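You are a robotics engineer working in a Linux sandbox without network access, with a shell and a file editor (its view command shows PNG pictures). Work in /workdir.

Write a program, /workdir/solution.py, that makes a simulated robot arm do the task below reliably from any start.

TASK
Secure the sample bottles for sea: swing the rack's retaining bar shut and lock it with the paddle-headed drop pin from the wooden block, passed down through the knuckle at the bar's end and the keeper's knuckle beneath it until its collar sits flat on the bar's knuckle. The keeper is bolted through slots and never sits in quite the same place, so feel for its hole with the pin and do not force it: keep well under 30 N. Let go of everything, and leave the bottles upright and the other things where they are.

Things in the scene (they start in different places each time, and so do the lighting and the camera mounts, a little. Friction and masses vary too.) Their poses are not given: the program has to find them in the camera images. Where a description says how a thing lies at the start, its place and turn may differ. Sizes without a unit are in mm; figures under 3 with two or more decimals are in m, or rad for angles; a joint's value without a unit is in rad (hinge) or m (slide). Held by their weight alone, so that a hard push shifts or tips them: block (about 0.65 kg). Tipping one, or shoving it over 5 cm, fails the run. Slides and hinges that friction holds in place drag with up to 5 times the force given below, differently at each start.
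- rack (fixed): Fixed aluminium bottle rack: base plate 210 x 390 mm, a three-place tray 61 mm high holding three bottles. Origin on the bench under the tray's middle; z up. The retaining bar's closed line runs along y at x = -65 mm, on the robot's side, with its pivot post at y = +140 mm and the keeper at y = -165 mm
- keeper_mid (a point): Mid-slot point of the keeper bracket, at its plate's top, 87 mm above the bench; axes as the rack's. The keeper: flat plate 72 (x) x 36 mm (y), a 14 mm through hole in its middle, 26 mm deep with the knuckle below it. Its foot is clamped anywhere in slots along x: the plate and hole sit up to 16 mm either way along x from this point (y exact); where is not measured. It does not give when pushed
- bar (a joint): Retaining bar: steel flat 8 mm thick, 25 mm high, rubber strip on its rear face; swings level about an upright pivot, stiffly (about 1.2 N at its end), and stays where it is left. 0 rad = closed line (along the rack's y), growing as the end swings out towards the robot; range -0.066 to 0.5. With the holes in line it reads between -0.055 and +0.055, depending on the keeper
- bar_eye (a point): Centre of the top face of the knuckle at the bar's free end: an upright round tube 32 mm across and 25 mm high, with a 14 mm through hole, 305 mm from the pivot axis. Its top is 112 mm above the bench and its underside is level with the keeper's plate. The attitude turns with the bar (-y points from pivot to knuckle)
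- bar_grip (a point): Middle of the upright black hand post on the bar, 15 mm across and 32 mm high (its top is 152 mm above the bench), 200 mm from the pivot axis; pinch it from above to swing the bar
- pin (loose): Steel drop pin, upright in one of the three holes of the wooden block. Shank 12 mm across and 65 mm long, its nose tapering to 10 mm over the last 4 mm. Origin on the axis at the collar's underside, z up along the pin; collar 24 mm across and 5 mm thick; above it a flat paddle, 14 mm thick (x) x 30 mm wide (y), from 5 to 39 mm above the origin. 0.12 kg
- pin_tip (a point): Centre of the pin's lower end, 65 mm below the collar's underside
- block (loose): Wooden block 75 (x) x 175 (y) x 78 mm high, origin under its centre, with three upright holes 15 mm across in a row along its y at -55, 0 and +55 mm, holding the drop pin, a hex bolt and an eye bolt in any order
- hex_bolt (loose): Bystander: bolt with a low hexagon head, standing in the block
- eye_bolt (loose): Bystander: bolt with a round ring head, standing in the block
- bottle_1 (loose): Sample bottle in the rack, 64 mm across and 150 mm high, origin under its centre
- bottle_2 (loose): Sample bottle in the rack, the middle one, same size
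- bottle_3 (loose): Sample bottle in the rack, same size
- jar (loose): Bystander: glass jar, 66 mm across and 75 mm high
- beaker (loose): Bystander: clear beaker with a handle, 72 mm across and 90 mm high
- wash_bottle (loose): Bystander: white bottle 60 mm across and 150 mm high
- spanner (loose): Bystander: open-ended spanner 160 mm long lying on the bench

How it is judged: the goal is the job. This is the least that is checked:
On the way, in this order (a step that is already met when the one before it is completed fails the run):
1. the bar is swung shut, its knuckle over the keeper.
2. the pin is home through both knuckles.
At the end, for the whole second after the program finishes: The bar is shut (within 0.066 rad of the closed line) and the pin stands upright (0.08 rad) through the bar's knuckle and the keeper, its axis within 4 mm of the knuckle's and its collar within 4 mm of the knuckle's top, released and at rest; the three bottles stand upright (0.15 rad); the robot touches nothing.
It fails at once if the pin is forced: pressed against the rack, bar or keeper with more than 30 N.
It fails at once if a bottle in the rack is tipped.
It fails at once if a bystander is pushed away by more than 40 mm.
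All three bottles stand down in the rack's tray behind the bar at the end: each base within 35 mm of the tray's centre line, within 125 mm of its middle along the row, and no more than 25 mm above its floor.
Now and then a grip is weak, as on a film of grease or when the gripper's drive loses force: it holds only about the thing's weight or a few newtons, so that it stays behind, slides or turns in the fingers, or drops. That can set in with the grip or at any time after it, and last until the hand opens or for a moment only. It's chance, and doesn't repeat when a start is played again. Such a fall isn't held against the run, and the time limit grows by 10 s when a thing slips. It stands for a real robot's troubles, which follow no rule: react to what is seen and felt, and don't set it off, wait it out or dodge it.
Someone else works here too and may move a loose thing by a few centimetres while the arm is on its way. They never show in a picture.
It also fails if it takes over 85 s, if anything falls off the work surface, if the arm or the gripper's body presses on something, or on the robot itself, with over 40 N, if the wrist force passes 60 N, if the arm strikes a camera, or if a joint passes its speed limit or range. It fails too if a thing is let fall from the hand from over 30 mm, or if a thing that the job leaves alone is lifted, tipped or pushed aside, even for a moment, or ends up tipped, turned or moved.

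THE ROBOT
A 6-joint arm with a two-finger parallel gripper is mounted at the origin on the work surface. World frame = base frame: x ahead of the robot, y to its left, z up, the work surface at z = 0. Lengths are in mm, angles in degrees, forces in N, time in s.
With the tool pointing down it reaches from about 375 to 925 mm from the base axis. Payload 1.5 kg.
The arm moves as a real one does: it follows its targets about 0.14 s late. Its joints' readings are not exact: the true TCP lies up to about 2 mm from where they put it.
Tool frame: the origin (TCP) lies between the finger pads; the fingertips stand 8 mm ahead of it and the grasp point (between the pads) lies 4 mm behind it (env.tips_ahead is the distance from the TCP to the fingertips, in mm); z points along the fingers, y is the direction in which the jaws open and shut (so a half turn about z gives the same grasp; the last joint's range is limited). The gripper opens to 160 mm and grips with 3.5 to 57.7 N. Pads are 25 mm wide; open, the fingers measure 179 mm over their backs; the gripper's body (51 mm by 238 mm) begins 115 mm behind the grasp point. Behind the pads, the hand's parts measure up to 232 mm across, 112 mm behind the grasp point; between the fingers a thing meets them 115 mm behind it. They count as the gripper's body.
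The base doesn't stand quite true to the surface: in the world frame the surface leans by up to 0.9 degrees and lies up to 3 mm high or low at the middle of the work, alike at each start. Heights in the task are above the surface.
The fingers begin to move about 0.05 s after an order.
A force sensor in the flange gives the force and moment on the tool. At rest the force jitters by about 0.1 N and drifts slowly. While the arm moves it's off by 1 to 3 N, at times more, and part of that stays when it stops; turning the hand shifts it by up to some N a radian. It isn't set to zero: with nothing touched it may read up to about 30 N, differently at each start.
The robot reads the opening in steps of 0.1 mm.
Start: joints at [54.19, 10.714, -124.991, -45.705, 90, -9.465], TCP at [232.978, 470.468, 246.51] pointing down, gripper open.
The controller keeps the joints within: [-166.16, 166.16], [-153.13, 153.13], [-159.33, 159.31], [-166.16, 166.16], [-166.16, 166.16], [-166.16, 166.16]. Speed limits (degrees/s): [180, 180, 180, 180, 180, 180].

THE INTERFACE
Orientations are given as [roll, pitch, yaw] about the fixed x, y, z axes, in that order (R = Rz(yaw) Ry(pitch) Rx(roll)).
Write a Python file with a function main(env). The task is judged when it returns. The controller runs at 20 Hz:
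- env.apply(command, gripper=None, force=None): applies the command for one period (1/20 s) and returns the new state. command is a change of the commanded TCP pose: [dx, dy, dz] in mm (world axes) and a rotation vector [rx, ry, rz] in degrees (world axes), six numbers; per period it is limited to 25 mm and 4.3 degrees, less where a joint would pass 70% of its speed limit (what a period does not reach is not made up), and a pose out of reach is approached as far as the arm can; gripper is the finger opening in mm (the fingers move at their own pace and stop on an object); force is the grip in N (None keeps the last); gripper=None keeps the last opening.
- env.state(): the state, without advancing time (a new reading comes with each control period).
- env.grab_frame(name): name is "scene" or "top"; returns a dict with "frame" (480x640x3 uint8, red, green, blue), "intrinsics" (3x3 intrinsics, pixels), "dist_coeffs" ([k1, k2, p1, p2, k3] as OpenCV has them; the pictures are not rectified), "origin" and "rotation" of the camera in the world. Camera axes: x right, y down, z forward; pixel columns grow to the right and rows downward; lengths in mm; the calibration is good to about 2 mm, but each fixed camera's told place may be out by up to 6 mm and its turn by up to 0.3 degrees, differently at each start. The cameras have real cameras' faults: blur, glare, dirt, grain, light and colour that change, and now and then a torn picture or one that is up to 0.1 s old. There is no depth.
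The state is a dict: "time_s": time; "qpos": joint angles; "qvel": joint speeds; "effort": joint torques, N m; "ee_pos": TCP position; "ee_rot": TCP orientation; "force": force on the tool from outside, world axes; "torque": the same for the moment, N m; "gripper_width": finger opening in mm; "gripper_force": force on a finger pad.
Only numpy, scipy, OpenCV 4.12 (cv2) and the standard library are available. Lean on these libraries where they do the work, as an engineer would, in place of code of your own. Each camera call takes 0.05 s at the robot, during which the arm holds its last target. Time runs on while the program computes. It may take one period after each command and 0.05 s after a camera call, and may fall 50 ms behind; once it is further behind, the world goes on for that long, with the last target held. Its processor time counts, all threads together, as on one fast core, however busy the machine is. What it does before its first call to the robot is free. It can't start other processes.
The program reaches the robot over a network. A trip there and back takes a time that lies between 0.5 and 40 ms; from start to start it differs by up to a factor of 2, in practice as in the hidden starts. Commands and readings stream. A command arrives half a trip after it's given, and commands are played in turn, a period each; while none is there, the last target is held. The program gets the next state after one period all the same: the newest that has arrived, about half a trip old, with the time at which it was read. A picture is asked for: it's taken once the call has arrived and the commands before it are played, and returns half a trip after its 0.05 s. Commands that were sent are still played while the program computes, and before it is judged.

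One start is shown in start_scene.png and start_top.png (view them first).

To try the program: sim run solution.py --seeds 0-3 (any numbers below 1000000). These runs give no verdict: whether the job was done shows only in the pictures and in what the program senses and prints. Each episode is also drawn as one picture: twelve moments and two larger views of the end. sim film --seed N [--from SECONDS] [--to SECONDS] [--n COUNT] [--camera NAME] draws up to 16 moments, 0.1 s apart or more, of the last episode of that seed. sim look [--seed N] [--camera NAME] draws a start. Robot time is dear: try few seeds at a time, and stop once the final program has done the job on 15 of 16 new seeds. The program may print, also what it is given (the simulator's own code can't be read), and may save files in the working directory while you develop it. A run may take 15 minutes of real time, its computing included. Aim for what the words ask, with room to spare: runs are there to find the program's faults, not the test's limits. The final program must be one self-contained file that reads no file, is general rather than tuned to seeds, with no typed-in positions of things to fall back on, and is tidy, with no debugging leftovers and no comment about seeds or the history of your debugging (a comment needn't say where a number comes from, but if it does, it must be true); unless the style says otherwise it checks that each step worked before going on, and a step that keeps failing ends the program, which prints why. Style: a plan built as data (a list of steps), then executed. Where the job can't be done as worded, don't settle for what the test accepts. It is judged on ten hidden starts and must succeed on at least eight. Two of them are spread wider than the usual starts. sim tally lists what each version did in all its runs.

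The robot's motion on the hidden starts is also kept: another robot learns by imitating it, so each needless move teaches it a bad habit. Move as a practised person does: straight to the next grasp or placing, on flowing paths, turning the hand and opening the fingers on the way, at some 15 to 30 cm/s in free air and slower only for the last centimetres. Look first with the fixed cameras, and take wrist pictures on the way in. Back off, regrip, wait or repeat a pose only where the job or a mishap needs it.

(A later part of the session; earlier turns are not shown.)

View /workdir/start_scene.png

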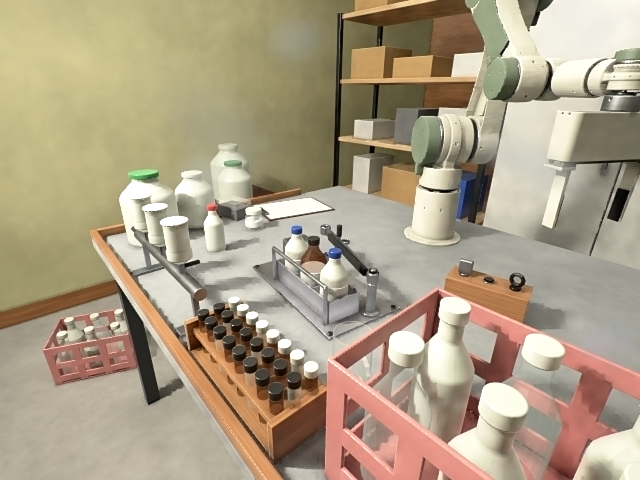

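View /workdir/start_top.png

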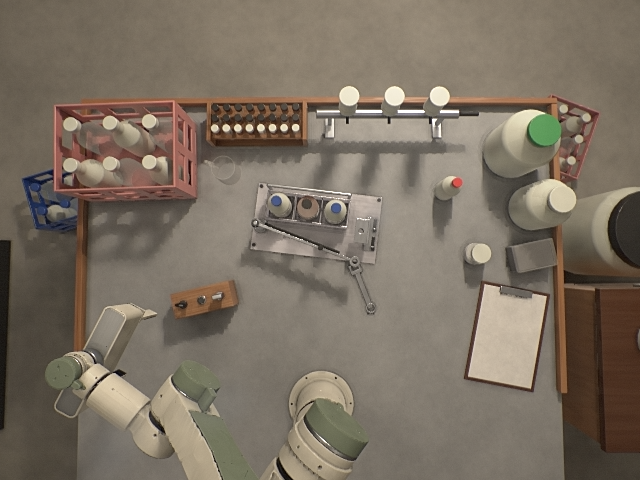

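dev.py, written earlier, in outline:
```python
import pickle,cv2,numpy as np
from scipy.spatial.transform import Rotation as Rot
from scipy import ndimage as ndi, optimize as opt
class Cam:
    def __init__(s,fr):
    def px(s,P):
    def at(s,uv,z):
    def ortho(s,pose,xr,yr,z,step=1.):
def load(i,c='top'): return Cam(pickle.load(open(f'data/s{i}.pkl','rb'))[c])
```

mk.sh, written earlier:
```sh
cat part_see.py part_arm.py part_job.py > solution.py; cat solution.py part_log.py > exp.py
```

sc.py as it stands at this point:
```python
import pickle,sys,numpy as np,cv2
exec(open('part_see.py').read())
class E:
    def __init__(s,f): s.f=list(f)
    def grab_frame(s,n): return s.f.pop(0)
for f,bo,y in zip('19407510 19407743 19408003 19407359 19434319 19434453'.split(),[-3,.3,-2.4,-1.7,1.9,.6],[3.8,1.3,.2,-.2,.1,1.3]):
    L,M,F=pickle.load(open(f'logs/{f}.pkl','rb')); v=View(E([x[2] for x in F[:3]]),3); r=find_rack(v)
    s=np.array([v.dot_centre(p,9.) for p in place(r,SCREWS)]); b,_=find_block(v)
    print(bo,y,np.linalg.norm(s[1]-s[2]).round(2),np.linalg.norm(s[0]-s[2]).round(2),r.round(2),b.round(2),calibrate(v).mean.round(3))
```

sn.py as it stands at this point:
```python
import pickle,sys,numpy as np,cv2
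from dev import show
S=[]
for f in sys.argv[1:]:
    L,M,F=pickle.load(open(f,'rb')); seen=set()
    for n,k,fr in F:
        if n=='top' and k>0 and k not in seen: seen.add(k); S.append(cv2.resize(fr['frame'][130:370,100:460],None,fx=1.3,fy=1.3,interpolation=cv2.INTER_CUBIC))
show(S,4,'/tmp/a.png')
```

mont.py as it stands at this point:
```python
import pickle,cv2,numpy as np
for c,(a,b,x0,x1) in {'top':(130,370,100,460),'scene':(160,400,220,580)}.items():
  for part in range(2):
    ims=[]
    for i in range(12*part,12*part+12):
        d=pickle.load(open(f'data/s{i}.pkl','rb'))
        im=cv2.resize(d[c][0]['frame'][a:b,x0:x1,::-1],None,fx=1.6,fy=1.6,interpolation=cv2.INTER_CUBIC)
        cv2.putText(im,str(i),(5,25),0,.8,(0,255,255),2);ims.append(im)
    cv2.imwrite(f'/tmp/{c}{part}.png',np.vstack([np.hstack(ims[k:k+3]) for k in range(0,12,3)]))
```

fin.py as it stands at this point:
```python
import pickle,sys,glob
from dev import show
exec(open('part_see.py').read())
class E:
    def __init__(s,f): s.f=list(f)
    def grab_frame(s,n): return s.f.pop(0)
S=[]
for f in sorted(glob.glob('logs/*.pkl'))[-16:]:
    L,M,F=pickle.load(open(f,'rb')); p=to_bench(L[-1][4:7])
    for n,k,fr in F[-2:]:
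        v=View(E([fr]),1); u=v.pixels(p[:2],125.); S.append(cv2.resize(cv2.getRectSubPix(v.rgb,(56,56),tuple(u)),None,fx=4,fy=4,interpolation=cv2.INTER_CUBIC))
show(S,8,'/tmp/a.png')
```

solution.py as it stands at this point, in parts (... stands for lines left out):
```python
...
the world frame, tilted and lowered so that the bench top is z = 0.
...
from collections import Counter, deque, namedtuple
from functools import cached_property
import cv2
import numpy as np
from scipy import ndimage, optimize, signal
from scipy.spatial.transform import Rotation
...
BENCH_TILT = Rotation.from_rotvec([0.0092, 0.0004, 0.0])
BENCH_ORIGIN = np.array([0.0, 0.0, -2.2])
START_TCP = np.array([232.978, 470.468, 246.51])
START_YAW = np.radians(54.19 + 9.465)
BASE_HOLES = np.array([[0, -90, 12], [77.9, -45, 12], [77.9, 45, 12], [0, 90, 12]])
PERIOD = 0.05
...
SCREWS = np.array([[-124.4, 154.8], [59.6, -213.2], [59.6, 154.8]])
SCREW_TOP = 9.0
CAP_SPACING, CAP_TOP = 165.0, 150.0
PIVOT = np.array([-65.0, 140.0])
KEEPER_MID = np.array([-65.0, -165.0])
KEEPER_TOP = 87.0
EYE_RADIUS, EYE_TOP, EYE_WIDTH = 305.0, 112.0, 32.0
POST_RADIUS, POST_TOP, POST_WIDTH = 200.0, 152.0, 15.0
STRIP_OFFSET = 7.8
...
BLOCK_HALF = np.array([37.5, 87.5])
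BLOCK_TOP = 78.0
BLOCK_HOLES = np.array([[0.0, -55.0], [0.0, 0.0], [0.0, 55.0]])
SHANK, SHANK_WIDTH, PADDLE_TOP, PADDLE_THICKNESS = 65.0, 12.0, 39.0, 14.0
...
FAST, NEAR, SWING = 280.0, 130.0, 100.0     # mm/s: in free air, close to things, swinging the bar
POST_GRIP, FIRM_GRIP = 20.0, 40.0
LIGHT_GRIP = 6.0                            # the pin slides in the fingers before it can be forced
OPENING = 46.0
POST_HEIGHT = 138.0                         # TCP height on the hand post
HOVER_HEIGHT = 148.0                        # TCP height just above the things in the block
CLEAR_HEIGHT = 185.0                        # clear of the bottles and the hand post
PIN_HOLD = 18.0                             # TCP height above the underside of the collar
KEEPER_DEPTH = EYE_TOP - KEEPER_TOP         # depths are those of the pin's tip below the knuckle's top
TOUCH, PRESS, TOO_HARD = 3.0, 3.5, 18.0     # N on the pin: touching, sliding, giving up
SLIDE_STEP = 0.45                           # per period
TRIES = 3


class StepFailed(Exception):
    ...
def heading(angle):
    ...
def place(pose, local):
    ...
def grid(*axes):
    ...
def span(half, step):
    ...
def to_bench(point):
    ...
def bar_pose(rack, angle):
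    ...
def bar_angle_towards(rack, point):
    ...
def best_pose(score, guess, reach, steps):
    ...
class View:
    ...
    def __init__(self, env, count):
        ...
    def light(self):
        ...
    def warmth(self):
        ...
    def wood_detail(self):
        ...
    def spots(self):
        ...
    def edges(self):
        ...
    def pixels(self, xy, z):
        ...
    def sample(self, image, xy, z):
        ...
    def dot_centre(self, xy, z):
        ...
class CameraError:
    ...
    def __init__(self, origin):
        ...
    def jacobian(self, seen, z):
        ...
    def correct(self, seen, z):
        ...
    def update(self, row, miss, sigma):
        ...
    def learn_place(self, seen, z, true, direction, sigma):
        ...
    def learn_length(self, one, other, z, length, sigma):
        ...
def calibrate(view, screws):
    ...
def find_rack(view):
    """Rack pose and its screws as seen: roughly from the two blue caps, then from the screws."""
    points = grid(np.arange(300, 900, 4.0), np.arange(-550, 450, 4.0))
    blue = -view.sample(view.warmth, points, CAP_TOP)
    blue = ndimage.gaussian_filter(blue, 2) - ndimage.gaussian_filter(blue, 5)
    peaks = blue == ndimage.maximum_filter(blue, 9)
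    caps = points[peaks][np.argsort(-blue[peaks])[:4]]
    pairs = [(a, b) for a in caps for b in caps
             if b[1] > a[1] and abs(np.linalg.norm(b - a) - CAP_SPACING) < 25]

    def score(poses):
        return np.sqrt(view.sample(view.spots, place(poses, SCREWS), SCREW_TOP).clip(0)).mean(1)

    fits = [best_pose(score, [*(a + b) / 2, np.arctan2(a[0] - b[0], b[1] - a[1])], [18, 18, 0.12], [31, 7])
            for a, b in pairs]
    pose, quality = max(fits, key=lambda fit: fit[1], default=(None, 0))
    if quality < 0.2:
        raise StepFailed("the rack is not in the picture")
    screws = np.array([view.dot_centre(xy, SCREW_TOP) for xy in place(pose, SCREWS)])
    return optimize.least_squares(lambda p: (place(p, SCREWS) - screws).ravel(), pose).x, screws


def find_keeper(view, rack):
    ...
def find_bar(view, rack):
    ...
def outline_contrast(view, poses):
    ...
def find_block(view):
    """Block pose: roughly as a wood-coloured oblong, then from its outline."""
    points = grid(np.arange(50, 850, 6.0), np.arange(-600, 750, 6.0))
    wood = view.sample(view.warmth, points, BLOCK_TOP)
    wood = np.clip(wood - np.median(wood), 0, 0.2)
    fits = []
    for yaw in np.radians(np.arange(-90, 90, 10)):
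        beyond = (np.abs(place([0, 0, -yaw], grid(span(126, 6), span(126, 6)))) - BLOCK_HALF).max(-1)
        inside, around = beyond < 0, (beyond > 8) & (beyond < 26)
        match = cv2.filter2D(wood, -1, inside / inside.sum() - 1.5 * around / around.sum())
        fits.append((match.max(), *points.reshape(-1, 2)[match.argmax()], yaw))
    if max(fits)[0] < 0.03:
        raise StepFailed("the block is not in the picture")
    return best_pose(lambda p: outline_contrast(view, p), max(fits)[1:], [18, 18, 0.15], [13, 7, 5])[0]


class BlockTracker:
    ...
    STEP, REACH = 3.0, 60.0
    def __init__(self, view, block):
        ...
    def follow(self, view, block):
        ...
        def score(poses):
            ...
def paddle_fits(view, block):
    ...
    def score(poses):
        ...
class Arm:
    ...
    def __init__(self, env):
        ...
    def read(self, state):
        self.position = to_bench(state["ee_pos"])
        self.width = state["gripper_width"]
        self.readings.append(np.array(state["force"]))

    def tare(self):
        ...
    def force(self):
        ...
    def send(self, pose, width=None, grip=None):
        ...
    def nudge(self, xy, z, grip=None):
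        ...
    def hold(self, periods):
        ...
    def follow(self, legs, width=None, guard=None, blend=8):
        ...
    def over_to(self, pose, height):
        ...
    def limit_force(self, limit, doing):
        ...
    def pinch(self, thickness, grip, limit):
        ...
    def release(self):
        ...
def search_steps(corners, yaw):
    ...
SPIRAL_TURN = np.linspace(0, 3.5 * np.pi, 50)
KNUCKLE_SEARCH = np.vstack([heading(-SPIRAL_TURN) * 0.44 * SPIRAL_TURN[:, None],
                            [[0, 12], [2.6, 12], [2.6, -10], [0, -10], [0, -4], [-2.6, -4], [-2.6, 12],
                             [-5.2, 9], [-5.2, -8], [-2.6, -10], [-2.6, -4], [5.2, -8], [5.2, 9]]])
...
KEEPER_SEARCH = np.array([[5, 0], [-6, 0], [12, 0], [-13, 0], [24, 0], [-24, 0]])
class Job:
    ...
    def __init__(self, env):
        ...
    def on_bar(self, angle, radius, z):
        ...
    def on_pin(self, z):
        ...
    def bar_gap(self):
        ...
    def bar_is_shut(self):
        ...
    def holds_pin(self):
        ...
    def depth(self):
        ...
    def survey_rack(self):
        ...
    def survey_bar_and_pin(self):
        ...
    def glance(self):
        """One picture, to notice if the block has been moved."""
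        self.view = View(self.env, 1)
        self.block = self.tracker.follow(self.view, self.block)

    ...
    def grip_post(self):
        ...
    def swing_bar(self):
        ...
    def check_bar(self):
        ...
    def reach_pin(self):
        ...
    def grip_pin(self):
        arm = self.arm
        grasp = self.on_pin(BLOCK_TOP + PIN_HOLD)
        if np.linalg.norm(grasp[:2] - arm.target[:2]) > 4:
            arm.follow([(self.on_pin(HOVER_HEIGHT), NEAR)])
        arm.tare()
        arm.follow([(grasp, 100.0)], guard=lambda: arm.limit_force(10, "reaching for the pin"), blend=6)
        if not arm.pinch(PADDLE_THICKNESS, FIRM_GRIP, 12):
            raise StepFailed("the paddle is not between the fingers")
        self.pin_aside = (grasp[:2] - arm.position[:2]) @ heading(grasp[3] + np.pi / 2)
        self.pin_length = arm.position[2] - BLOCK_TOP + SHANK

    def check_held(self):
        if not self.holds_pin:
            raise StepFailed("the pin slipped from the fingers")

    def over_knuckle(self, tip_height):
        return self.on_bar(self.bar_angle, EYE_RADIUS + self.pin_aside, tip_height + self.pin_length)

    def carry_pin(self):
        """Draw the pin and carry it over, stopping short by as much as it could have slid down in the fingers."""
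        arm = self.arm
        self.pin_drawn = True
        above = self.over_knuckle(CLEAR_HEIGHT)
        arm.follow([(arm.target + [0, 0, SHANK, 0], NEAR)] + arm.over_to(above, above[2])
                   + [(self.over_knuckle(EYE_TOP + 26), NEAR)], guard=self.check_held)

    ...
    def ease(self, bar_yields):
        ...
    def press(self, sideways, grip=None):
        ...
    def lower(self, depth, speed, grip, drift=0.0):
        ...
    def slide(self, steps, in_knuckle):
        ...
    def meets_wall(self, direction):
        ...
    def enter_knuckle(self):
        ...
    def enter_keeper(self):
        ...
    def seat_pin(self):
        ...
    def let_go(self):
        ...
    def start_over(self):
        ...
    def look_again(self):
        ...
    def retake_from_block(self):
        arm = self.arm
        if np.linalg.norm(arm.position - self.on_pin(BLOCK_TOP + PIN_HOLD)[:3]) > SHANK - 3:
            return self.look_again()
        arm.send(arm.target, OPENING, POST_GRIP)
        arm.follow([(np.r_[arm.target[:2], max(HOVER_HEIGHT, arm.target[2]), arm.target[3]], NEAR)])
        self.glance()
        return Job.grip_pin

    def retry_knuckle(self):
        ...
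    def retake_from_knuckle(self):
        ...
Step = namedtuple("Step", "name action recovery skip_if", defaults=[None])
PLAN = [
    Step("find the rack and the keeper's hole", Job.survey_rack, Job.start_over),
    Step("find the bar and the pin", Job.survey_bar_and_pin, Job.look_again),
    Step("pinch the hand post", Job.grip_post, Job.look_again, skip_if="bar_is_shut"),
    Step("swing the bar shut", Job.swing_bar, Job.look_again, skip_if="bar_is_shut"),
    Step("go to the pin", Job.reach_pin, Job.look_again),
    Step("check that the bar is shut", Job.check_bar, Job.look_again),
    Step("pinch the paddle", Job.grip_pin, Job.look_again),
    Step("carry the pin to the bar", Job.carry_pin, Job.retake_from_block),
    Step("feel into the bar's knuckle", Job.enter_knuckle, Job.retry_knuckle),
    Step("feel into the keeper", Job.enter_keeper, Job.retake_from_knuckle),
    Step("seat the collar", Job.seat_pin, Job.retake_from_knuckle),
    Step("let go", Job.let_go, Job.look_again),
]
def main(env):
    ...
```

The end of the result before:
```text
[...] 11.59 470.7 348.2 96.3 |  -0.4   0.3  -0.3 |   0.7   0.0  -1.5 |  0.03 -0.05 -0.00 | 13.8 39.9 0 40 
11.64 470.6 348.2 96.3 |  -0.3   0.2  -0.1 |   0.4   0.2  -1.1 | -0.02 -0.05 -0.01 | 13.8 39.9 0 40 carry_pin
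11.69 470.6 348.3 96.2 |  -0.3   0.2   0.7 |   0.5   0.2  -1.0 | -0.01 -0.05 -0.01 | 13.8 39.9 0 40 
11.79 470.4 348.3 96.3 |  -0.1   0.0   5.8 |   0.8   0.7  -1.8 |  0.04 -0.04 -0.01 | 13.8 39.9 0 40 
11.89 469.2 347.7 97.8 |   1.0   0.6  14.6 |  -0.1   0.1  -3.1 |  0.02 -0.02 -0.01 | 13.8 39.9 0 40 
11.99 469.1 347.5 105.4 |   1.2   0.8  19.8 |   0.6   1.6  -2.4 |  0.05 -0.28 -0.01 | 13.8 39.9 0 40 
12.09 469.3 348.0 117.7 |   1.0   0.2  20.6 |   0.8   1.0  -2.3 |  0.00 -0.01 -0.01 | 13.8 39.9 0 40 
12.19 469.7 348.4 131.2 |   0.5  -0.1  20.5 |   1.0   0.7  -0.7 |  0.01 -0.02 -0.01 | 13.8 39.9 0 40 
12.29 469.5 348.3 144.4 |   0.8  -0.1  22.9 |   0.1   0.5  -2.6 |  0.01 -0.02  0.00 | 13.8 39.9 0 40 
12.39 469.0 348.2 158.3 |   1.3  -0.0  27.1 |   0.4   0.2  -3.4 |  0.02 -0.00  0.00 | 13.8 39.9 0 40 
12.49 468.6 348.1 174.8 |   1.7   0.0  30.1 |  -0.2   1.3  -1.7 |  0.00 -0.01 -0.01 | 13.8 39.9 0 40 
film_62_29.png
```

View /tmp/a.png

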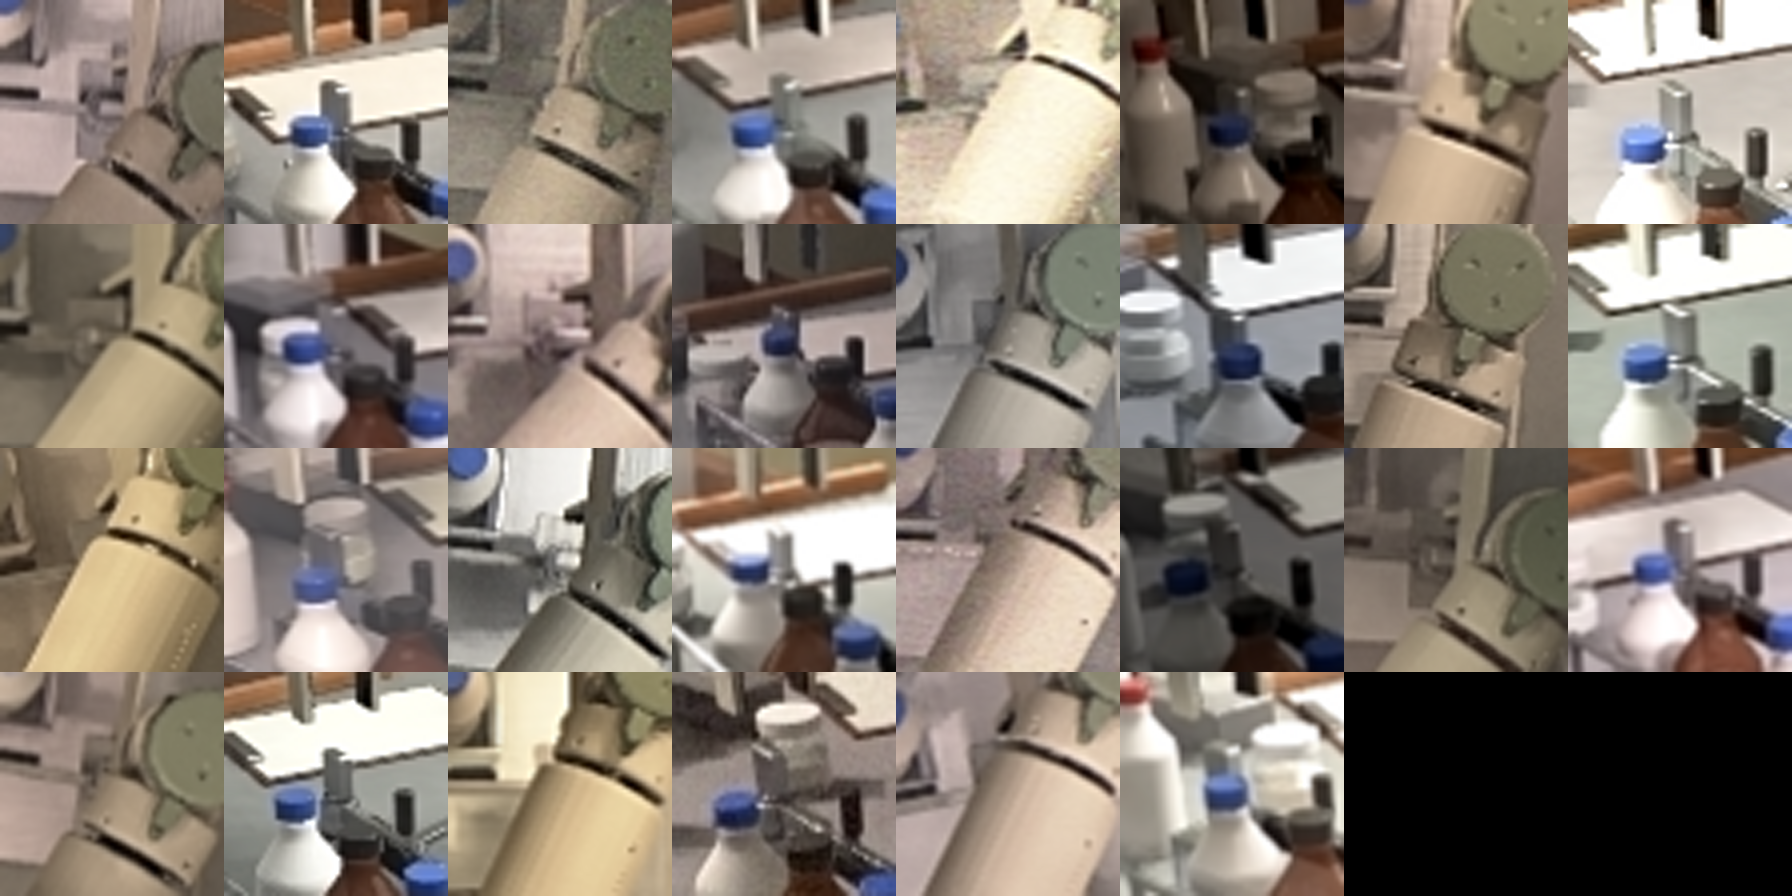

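```bash
cd /workdir; python3 - <<'E'
s=open('part_job.py').read()
s=s.replace('''        """One picture, to notice if the block has been moved."""
        self.view = View(self.env, 1)
        self.block = self.tracker.follow(self.view, self.block)
''','''        """One picture, to notice if the block has been moved; a better look if so."""
        self.view = View(self.env, 1)
        if self.tracker.follow(self.view, self.block) is not self.block:
            self.view = View(self.env, 3)
            self.block = self.tracker.follow(self.view, self.block)
''')
s=s.replace('''    def over_knuckle(self, tip_height):
        return self.on_bar(self.bar_angle, EYE_RADIUS + self.pin_aside, tip_height + self.pin_length)
''','''    def check_carried(self):
        """A grip that goes weak can still be mended while the pin is in its hole."""
        self.check_held()
        if self.arm.pad_force < FIRM_GRIP / 2 and self.arm.target[2] < BLOCK_TOP + self.pin_length - 8:
            raise StepFailed("the grip went weak")

    def over_knuckle(self, tip_height):
        return self.on_bar(self.bar_angle, EYE_RADIUS + self.pin_aside - AIM_TRIM, tip_height + self.pin_length)
''')
s=s.replace("NEAR)], guard=self.check_held)","NEAR)], guard=self.check_carried)")
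s=s.replace('''        if np.linalg.norm(arm.position - self.on_pin(BLOCK_TOP + PIN_HOLD)[:3]) > SHANK - 3:
            return self.look_again()
        arm.send(arm.target, OPENING, POST_GRIP)
        arm.follow([(np.r_[arm.target[:2], max(HOVER_HEIGHT, arm.target[2]), arm.target[3]], NEAR)])
        self.glance()
        return Job.grip_pin
''','''        grasp = self.on_pin(BLOCK_TOP + PIN_HOLD)
        if np.linalg.norm(arm.position - grasp[:3]) > SHANK - 3:
            return self.look_again()
        if self.holds_pin:
            arm.send(arm.target, grip=LIGHT_GRIP)
            arm.follow([(grasp, 60.0)], guard=lambda: arm.limit_force(25, "putting the pin back"))
        arm.release()
        arm.hold(3)
        return Job.grip_pin
''')
open('part_job.py','w').write(s)
s=open('part_arm.py').read()
s=s.replace('''        self.width = state["gripper_width"]
''','''        self.width, self.pad_force = state["gripper_width"], state["gripper_force"]
''')
open('part_arm.py','w').write(s)
s=open('part_see.py').read()
s=s.replace("KEEPER_DEPTH =","AIM_TRIM = 1.2                              # towards the pivot: where the hole is felt, on average\nKEEPER_DEPTH =",1)
open('part_see.py','w').write(s)
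E
sh mk.sh; mkdir -p d2; cat > cap2.py <<'E'
import pickle,time,numpy as np
def main(env):
    pickle.dump([env.grab_frame('top') for i in range(3)],open('d2/%d_%d.pkl'%(time.time()*1000,np.random.default_rng().integers(999)),'wb'))
E
sim run cap2.py --seeds 1000-1059 | grep -c ran
cat > t5.py <<'E'
import pickle,glob
from dev import show
exec(open('solution.py').read())
class E:
    def __init__(s,f): s.f=list(f)
    def grab_frame(s,n): return s.f.pop(0)
S=[];K=[];O=[]
for i,f in enumerate(sorted(glob.glob('d2/*.pkl'))):
    F=pickle.load(open(f,'rb')); v=View(E(F),3)
    try:
        r,sc=find_rack(v); ce=calibrate(v,sc); k=find_keeper(v,r); a=find_bar(v,r); b=find_block(v); pf=paddle_fits(v,b)
    except StepFailed as e: print(i,'FAIL',e); show([v.rgb],1,f'/tmp/fail{i}.png'); continue
    ss=sorted(x[1] for x in pf); tear=max((cv2.blur(np.abs(x['frame']-v.rgb).mean(2),(41,5))).max() for x in F)
    print(i,r.round(2).tolist(),b.round(2).tolist(),'scr %.2f %.2f'%(np.abs(place(r,SCREWS)-sc).max(),np.sqrt(v.sample(v.spots,sc,9.).clip(0)).mean()),'sd %.2f'%np.sqrt((ce.jacobian(np.zeros(2),12)@ce.cov@ce.jacobian(np.zeros(2),12).T)[0,0]),'keep %.1f bar %.2f pad %.2f %.2f turn %.2f tear %d'%(bar_angle_towards(r,k)*305,a,ss[2],ss[1],max(pf,key=lambda x:x[1])[0][2]-b[2],tear))
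    def crop(p,z,h):
        o=np.dstack([v.sample(v.rgb[...,c],place(p,grid(span(h,h/45),span(h,h/45))),z) for c in range(3)]).copy(); cv2.circle(o,(45,45),int(7*45/h),(0,255,0)); return o
    S+=[crop([*k,r[2]],87.,25),crop([*place(bar_pose(r,a),[0,-305]),r[2]],112.,25),crop(max(pf,key=lambda x:x[1])[0],117.,25)]
show(S,18,'/tmp/a.png')
E
python3 t5.py
```

View /tmp/a.png

```text
60
0 FAIL the rack is not in the picture
1 [633.39, -76.06, 0.06] [578.0, 241.8, -0.13] scr 0.67 0.64 sd 0.41 keep -0.7 bar 0.30 pad 0.84 0.18 turn 0.27 tear 16
2 [538.59, -98.78, -0.12] [403.52, 409.8, -0.31] scr 0.90 0.60 sd 0.41 keep -4.0 bar 0.24 pad 0.37 0.12 turn -0.08 tear 49
3 [611.73, -131.61, -0.04] [379.52, 311.28, 0.63] scr 1.74 0.65 sd 0.41 keep -11.5 bar 0.20 pad 0.59 0.21 turn 0.00 tear 57
4 [591.72, -35.46, -0.05] [437.0, 423.48, 0.24] scr 0.21 0.62 sd 0.41 keep -8.5 bar 0.34 pad 0.67 0.13 turn 0.08 tear 16
5 [512.97, -116.04, 0.06] [503.72, 300.72, -0.02] scr 0.26 0.62 sd 0.40 keep 9.2 bar 0.34 pad 0.67 0.03 turn 0.32 tear 9
6 [634.96, 1.48, -0.12] [486.2, 366.72, -0.21] scr 0.90 0.58 sd 0.41 keep 8.0 bar 0.31 pad 0.59 0.10 turn 0.22 tear 14
7 [649.36, -25.06, -0.1] [528.8, 373.8, -0.18] scr 1.41 0.71 sd 0.41 keep -12.7 bar 0.28 pad 0.43 0.18 turn -0.08 tear 34
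8 [646.76, -48.21, 0.2] [396.2, 396.0, 0.43] scr 0.14 0.64 sd 0.41 keep 5.0 bar 0.28 pad 0.68 0.31 turn -0.21 tear 2
9 [563.21, -106.84, -0.08] [360.2, 363.0, -0.05] scr 1.75 0.76 sd 0.41 keep 0.7 bar 0.34 pad 0.51 0.00 turn 0.08 tear 2
10 [633.25, -46.6, -0.16] [539.0, 370.8, 0.05] scr 0.55 0.64 sd 0.41 keep 13.2 bar 0.25 pad 0.54 0.16 turn 0.00 tear 1
11 [639.38, -160.17, -0.17] [549.2, 224.4, -0.36] scr 0.58 0.65 sd 0.41 keep 11.0 bar 0.25 pad 0.64 -0.02 turn 0.08 tear 5
12 [643.27, 44.42, 0.14] [378.2, 244.32, 0.36] scr 0.92 0.65 sd 0.41 keep 6.0 bar 0.26 pad 0.63 0.09 turn -0.21 tear 7
13 [630.86, -97.44, -0.02] [515.0, 265.8, -0.15] scr 1.37 0.69 sd 0.41 keep -3.0 bar 0.38 pad 0.62 0.05 turn 0.22 tear 1
14 [671.9, -34.48, -0.1] [526.28, 265.92, -0.01] scr 0.71 0.70 sd 0.41 keep -8.7 bar 0.29 pad 0.57 0.07 turn -0.14 tear 6
15 [580.93, -1.03, -0.16] [365.0, 433.8, 0.23] scr 0.95 0.71 sd 0.40 keep 11.2 bar 0.31 pad 0.43 0.12 turn -0.35 tear 3
16 [570.93, -102.22, 0.11] [360.08, 268.92, 0.51] scr 0.11 0.62 sd 0.40 keep 10.5 bar 0.30 pad 0.70 0.01 turn -0.08 tear 1
17 [692.9, -100.59, 0.04] [527.0, 202.2, -0.06] scr 0.17 0.66 sd 0.41 keep 14.2 bar 0.33 pad 0.61 0.16 turn -0.13 tear 2
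18 [541.37, -163.49, 0.12] [373.52, 349.8, -0.24] scr 0.22 0.60 sd 0.41 keep 13.5 bar 0.21 pad 0.52 0.21 turn 0.13 tear 26
19 [585.65, -169.18, 0.13] [520.52, 393.0, 0.39] scr 0.27 0.60 sd 0.40 keep 12.5 bar 0.29 pad 0.73 0.21 turn 0.21 tear 1
20 [518.23, -181.09, 0.08] [516.8, 200.52, 0.15] scr 1.28 0.70 sd 0.41 keep -12.0 bar 0.34 pad 0.89 0.12 turn 0.08 tear 6
21 [609.55, -145.19, 0.04] [450.2, 323.28, -0.46] scr 0.25 0.70 sd 0.41 keep 7.5 bar 0.23 pad 0.79 0.26 turn 0.00 tear 2
22 [572.06, 35.13, 0.06] [438.8, 374.52, 0.02] scr 0.18 0.69 sd 0.41 keep 11.2 bar 0.34 pad 0.90 0.06 turn 0.27 tear 2
23 [574.22, -27.16, 0.1] [530.72, 262.08, 0.19] scr 0.84 0.63 sd 0.41 keep 5.2 bar 0.28 pad 0.92 0.11 turn -0.14 tear 2
24 [572.49, -54.74, 0.16] [560.0, 279.0, -0.31] scr 0.50 0.62 sd 0.41 keep -9.2 bar 0.30 pad 0.69 0.08 turn 0.00 tear 3
25 [660.85, -91.52, -0.1] [429.2, 308.52, 0.37] scr 1.34 0.65 sd 0.41 keep -9.2 bar 0.22 pad 0.67 0.18 turn 0.14 tear 1
26 [592.64, -136.69, -0.19] [557.48, 215.28, -0.75] scr 1.11 0.73 sd 0.41 keep -9.0 bar 0.28 pad 0.48 0.14 turn 0.21 tear 39
27 [543.43, -42.15, -0.09] [476.0, 380.28, -0.03] scr 0.44 0.63 sd 0.41 keep -10.5 bar 0.29 pad 0.47 0.04 turn 0.27 tear 7
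28 [644.37, -109.22, -0.13] [537.2, 327.0, 0.19] scr 0.65 0.69 sd 0.41 keep 10.0 bar 0.37 pad 0.73 0.17 turn 0.08 tear 4
29 [605.36, -124.51, -0.12] [354.2, 282.0, 0.4] scr 0.54 0.58 sd 0.41 keep -12.0 bar 0.37 pad 0.32 0.04 turn 0.27 tear 1
30 [675.47, -60.3, 0.03] [522.8, 324.6, -0.2] scr 0.51 0.72 sd 0.41 keep -9.0 bar 0.27 pad 0.67 0.04 turn -0.01 tear 10
31 [663.63, -89.78, 0.07] [519.2, 183.0, -0.73] scr 0.88 0.65 sd 0.41 keep 8.7 bar 0.36 pad 0.63 0.06 turn 0.27 tear 32
32 [681.48, 10.3, 0.09] [336.8, 373.2, 0.74] scr 1.49 0.66 sd 0.41 keep -7.0 bar 0.28 pad 0.66 0.21 turn 0.13 tear 4
33 [565.98, -168.11, 0.03] [417.8, 388.08, -0.07] scr 0.84 0.64 sd 0.41 keep 16.5 bar 0.25 pad 0.53 0.21 turn -0.08 tear 1
34 [541.61, -120.13, 0.1] [507.2, 181.92, -0.22] scr 1.05 0.53 sd 0.41 keep 9.0 bar 0.30 pad 0.73 0.11 turn -0.14 tear 3
35 [557.68, -14.45, 0.17] [493.28, 414.72, 0.29] scr 0.83 0.72 sd 0.41 keep 8.0 bar 0.27 pad 0.58 0.31 turn 0.00 tear 2
36 [670.61, -101.78, 0.13] [506.48, 205.2, -0.27] scr 0.48 0.68 sd 0.41 keep 2.5 bar 0.38 pad 0.44 0.02 turn 0.00 tear 6
37 [665.27, -89.91, -0.02] [836.72, 75.0, -1.57] scr 0.83 0.60 sd 0.40 keep 9.2 bar 0.28 pad 0.16 0.10 turn -1.25 tear 1
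38 [621.48, -66.72, -0.05] [458.0, 344.52, 0.06] scr 0.35 0.64 sd 0.40 keep 2.5 bar 0.34 pad 0.69 0.10 turn -0.22 tear 5
39 [522.86, -69.72, 0.11] [419.0, 316.2, -0.21] scr 0.10 0.67 sd 0.41 keep 7.5 bar 0.28 pad 0.32 0.16 turn -0.21 tear 1
40 FAIL the rack is not in the picture
41 [530.27, -179.13, -0.02] [455.0, 390.0, -0.1] scr 0.73 0.65 sd 0.40 keep 6.5 bar 0.32 pad 0.35 0.24 turn 0.00 tear 27
42 [656.95, -97.98, 0.1] [399.2, 369.0, 0.05] scr 0.43 0.70 sd 0.41 keep -1.5 bar 0.38 pad 0.74 0.15 turn 0.21 tear 1
43 [632.5, -204.0, 0.14] [455.0, 219.0, -0.85] scr 1.58 0.64 sd 0.41 keep 10.7 bar 0.31 pad 0.40 0.15 turn 0.13 tear 2
44 [682.92, -25.65, 0.17] [389.0, 391.2, 0.08] scr 0.38 0.63 sd 0.41 keep -7.7 bar 0.20 pad 0.68 0.14 turn 0.21 tear 9
45 [663.15, -29.38, 0.02] [376.52, 298.2, 0.26] scr 1.17 0.66 sd 0.41 keep 1.7 bar 0.35 pad 0.67 0.06 turn 0.13 tear 6
46 [544.01, -123.77, -0.01] [493.52, 177.72, -0.06] scr 0.15 0.67 sd 0.41 keep 6.5 bar 0.31 pad 0.57 -0.01 turn -0.35 tear 5
47 [624.44, -157.43, 0.03] [341.48, 286.8, -0.21] scr 0.52 0.63 sd 0.47 keep 4.5 bar 0.29 pad 0.70 0.10 turn 0.21 tear 1
48 [570.17, -1.3, -0.11] [501.2, 397.2, -0.42] scr 0.92 0.52 sd 0.41 keep -5.2 bar 0.28 pad 0.47 0.06 turn -0.08 tear 5
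49 [569.76, -136.25, 0.09] [428.48, 238.8, -0.04] scr 0.43 0.63 sd 0.48 keep -5.5 bar 0.25 pad 0.76 0.16 turn 0.27 tear 2
50 [605.97, -88.57, -0.17] [513.2, 277.08, -0.04] scr 0.93 0.68 sd 0.41 keep 14.2 bar 0.26 pad 0.83 0.12 turn 0.14 tear 7
51 [666.76, 35.92, -0.12] [387.8, 306.0, -0.31] scr 1.58 0.66 sd 0.41 keep -13.0 bar 0.35 pad 0.54 0.04 turn -0.13 tear 1
52 [642.2, -13.6, 0.05] [566.72, 285.72, -0.08] scr 1.00 0.69 sd 0.48 keep -5.2 bar 0.26 pad 0.71 0.23 turn 0.08 tear 1
53 [626.37, -166.23, -0.15] [543.8, 339.6, -0.17] scr 0.93 0.74 sd 0.41 keep 3.0 bar 0.31 pad 0.45 0.18 turn -0.35 tear 54
54 [539.54, -14.75, 0.09] [419.48, 396.0, 0.27] scr 0.31 0.57 sd 0.41 keep -1.2 bar 0.32 pad 0.85 0.00 turn 0.00 tear 6
55 [615.06, -173.23, -0.04] [506.0, 322.8, -0.06] scr 0.32 0.61 sd 0.41 keep -2.7 bar 0.32 pad 0.57 0.12 turn 0.22 tear 44
56 [531.87, -37.2, 0.03] [357.8, 418.8, 0.09] scr 0.56 0.64 sd 0.40 keep -3.2 bar 0.30 pad 0.86 -0.02 turn -0.27 tear 16
57 [549.83, -120.69, -0.13] [507.8, 180.6, -0.22] scr 0.29 0.65 sd 0.41 keep -8.7 bar 0.23 pad 0.79 0.03 turn 0.14 tear 3
58 [521.21, 40.6, 0.13] [330.8, 347.4, 0.24] scr 1.01 0.63 sd 0.40 keep -13.5 bar 0.23 pad 0.54 0.04 turn 0.22 tear 1
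59 [527.73, -121.62, -0.06] [327.2, 324.0, 0.26] scr 1.21 0.70 sd 0.41 keep -3.5 bar 0.26 pad 0.69 0.11 turn 0.21 tear 34
```

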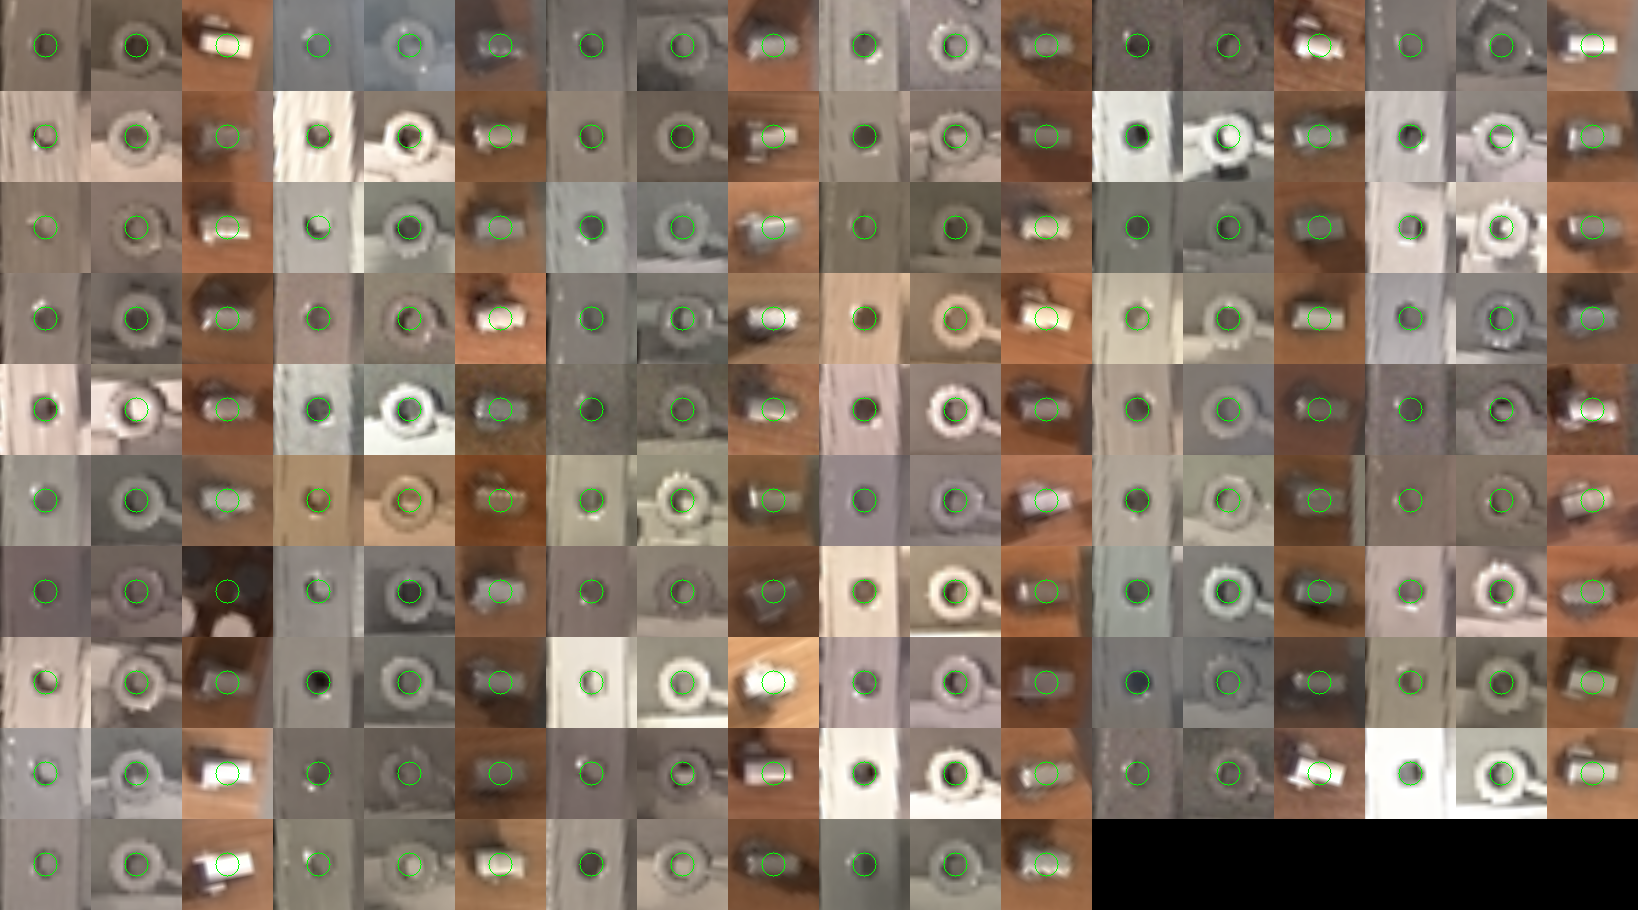

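```bash
cd /workdir; cat > t6.py <<'E'
import pickle,glob
from dev import show
exec(open('solution.py').read())
class E:
    def __init__(s,f): s.f=list(f)
    def grab_frame(s,n): return s.f.pop(0)
fs=sorted(glob.glob('d2/*.pkl'));S=[]
for i in (0,40,37,41):
    v=View(E(pickle.load(open(fs[i],'rb'))),3); S+=[v.rgb[60:400],np.dstack([v.warmth[60:400]*500+100]*3)]
show(S,2,'/tmp/a.png')
E
python3 t6.py
```

View /tmp/a.png

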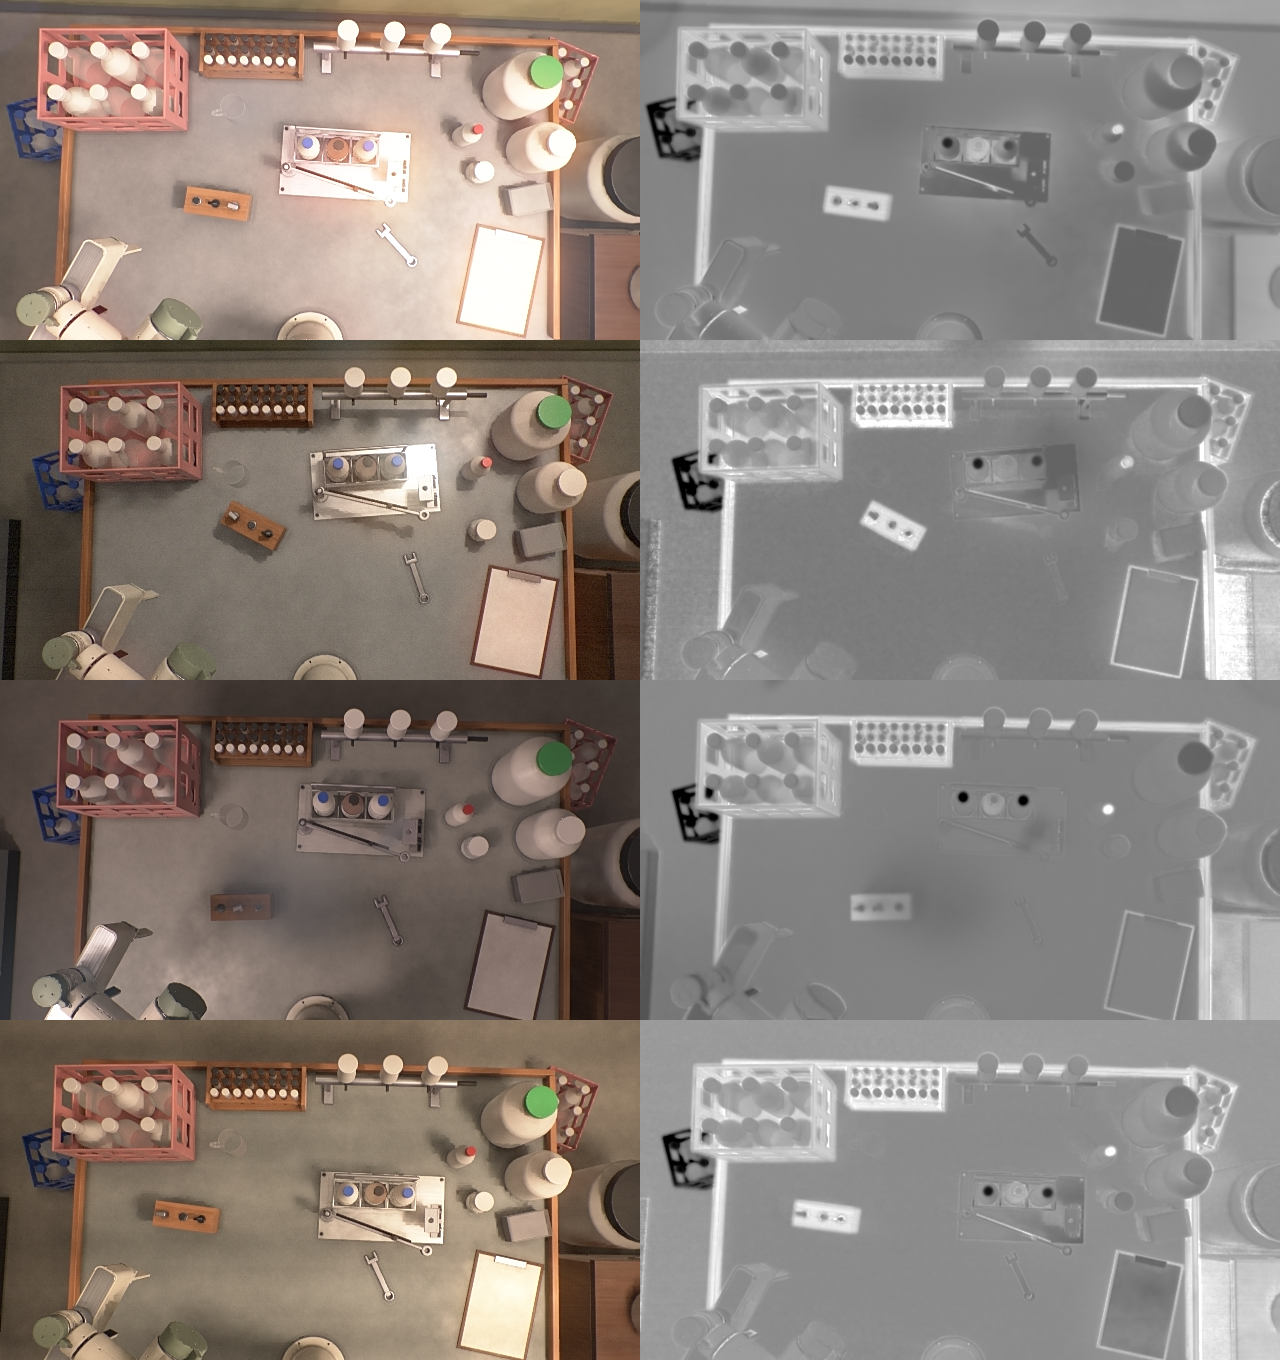

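```bash
cd /workdir; python3 - <<'E'
s=open('part_see.py').read()
a=s.index("    blue = -view.sample(view.warmth"); b=s.index("    screws = np.array([view.dot_centre")
s=s[:a]+'''    red, green, blue = (view.sample(view.rgb[..., i], points, CAP_TOP) for i in range(3))
    blueness = (blue - (red + green) / 2) / (red + green + blue + 30)
    blueness = ndimage.gaussian_filter(blueness, 2) - ndimage.gaussian_filter(
        np.maximum(blueness, np.median(blueness)), 6)
    peaks = blueness == ndimage.maximum_filter(blueness, 9)
    caps = points[peaks][np.argsort(-blueness[peaks])[:5]]
    pairs = [(a, b) for a in caps for b in caps
             if b[1] - a[1] > abs(b[0] - a[0]) and abs(np.linalg.norm(b - a) - CAP_SPACING) < 25]

    def score(poses):
        return np.sqrt(view.sample(view.spots, place(poses, SCREWS), SCREW_TOP).clip(0)).mean(1)

    fits = [best_pose(score, [*(a + b) / 2, np.arctan2(a[0] - b[0], b[1] - a[1])], [18, 18, 0.12], [31, 7])
            for a, b in pairs]
    pose, quality = max(fits, key=lambda fit: fit[1], default=(None, 0))
    if quality < 0.3:
        raise StepFailed("the rack is not in the picture")
'''+s[b:]
a=s.index("    wood = np.clip(wood - np.median"); b=s.index("        raise StepFailed(\"the block is not in the")
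s=s[:a]+'''    fits = []
    for yaw in np.radians(np.arange(-90, 90, 10)):
        beyond = (np.abs(place([0, 0, -yaw], grid(span(126, 6), span(126, 6)))) - BLOCK_HALF).max(-1)
        (inside, inside_sq), (around, around_sq) = (
            [cv2.filter2D(image, -1, zone / zone.sum()) for image in (wood, wood ** 2)]
            for zone in (beyond < 0, (beyond > 10) & (beyond < 26)))
        match = (inside - around) / np.sqrt(inside_sq - inside ** 2 + 2 * (around_sq - around ** 2) + 0.015 ** 2)
        fits.append((match.max(), *points.reshape(-1, 2)[match.argmax()], yaw))
    global DBG; DBG=max(fits)[0]
    if max(fits)[0] < 1.0:
'''+s[b:]
open('part_see.py','w').write(s)
E
sh mk.sh; cat > t7.py <<'E'
import pickle,glob,time
exec(open('solution.py').read())
class E:
    def __init__(s,f): s.f=list(f)
    def grab_frame(s,n): return s.f.pop(0)
Fs=[pickle.load(open(f,'rb')) for f in sorted(glob.glob('d2/*.pkl'))]+[pickle.load(open(f'data/s{i}.pkl','rb'))['top'] for i in range(24)]+[[x[2] for x in pickle.load(open(f,'rb'))[2][:3]] for f in sorted(glob.glob('logs/*.pkl'))[3:]]
X=[];D=[];T=[]
for i,F in enumerate(Fs):
    v=View(E(F),3);t=time.time()
    try: r,sc=find_rack(v); k=find_keeper(v,r); a=find_bar(v,r); b=find_block(v); pf=paddle_fits(v,b)
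    except StepFailed as e: print(i,'FAIL',e); continue
    T.append(time.time()-t);D.append(DBG)
    if i in(0,37,40) or b[0]>620 or np.abs(place(r,SCREWS)-sc).max()>1.8: print(i,r,b,DBG,a,bar_angle_towards(r,k)*305,np.abs(place(r,SCREWS)-sc).max(),[x[1] for x in pf])
    top = grid(span(4, 2), span(12, 2)).reshape(-1, 2); fl=grid([-10.0, 10.0], span(12, 2)).reshape(-1, 2); far=grid([-22.0, 22.0], span(12, 2)).reshape(-1, 2)
    row=[]
    for p,s_ in sorted(pf,key=lambda x:-x[1]):
        g=lambda im,q:v.sample(im,place(p,q),117.)
        w0=np.median(g(v.warmth,far)); wb=np.median(v.warmth[150:330,100:450])
        row.append([s_,(w0-g(v.warmth,top).mean())/(w0-wb),(w0-np.quantile(g(v.warmth,top),.85))/(w0-wb),g(v.light,top).mean()-np.median(g(v.light,far)),np.quantile(g(v.light,top),.15)-np.median(g(v.light,far))])
    X.append(row)
X=np.array(X);print(np.sort(D)[:8].round(2),np.max(T))
for j in range(5):
    m=X[:,0,j]-X[:,1:,j].max(1); print(j,np.sort(m)[:6].round(2),m.mean().round(2),m.std().round(2))
for w in([1,.5,0,0,0],[1,1,0,0,0],[1,0,.5,0,0],[1,0,1,0,0],[1,0,.5,0,.3],[1,0,1,0,.5]):
    S=X@w;m=S[:,0]-S[:,1:].max(1);print(w,np.sort(m)[:6].round(2),m.mean().round(2),m.std().round(2),S[:,0].min().round(2),S[:,1:].max().round(2))
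E
python3 t7.py
```

```text
0 [ 5.83248582e+02 -7.09603733e+01 -4.32883290e-02] [ 4.21520000e+02  2.73000000e+02 -1.28532925e-01] 2.759917 0.25800000000000034 -1.749980796312342 0.20027330480951377 [np.float32(0.5975523), np.float32(0.06303215), np.float32(0.08294058)]
37 [ 6.65274769e+02 -8.99060632e+01 -1.70956420e-02] [3.56e+02 2.28e+02 4.00e-02] 1.2818035 0.27900000000000036 9.24716557687254 0.8328748925456466 [np.float32(0.011030674), np.float32(0.29947376), np.float32(0.07171965)]
40 [ 6.60694104e+02 -1.14547279e+02  7.46752188e-02] [ 4.88000000e+02  2.19000000e+02 -4.77598776e-01] 3.1932564 0.2950000000000004 8.99738916284952 0.32385260496550927 [np.float32(0.20112777), np.float32(-0.027596474), np.float32(0.8158932)]
[1.28 1.9  1.93 1.93 2.01 2.07 2.17 2.18] 0.30830979347229004
0 [0.11 0.16 0.22 0.23 0.25 0.25] 0.52 0.17
1 [-0.54  0.05  0.05  0.05  0.07  0.15] 0.41 0.22
2 [0.15 0.4  0.45 0.46 0.46 0.5 ] 0.7 0.15
3 [-0.38 -0.17 -0.06 -0.05 -0.05 -0.05] 0.38 0.24
4 [-0.45 -0.22 -0.22 -0.17 -0.09 -0.09] 0.36 0.29
[1, 0.5, 0, 0, 0] [0.02 0.31 0.34 0.37 0.44 0.45] 0.76 0.2 0.74 0.96
[1, 1, 0, 0, 0] [-0.25  0.34  0.36  0.48  0.51  0.55] 0.97 0.28 1.16 1.91
[1, 0, 0.5, 0, 0] [0.36 0.48 0.57 0.57 0.59 0.6 ] 0.9 0.19 0.68 0.52
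[1, 0, 1, 0, 0] [0.44 0.79 0.82 0.85 0.86 0.9 ] 1.26 0.24 1.03 1.03
[1, 0, 0.5, 0, 0.3] [0.43 0.44 0.65 0.73 0.74 0.76] 1.12 0.24 0.67 0.5
[1, 0, 1, 0, 0.5] [0.57 0.8  1.07 1.12 1.13 1.19] 1.63 0.3 1.01 0.99
```

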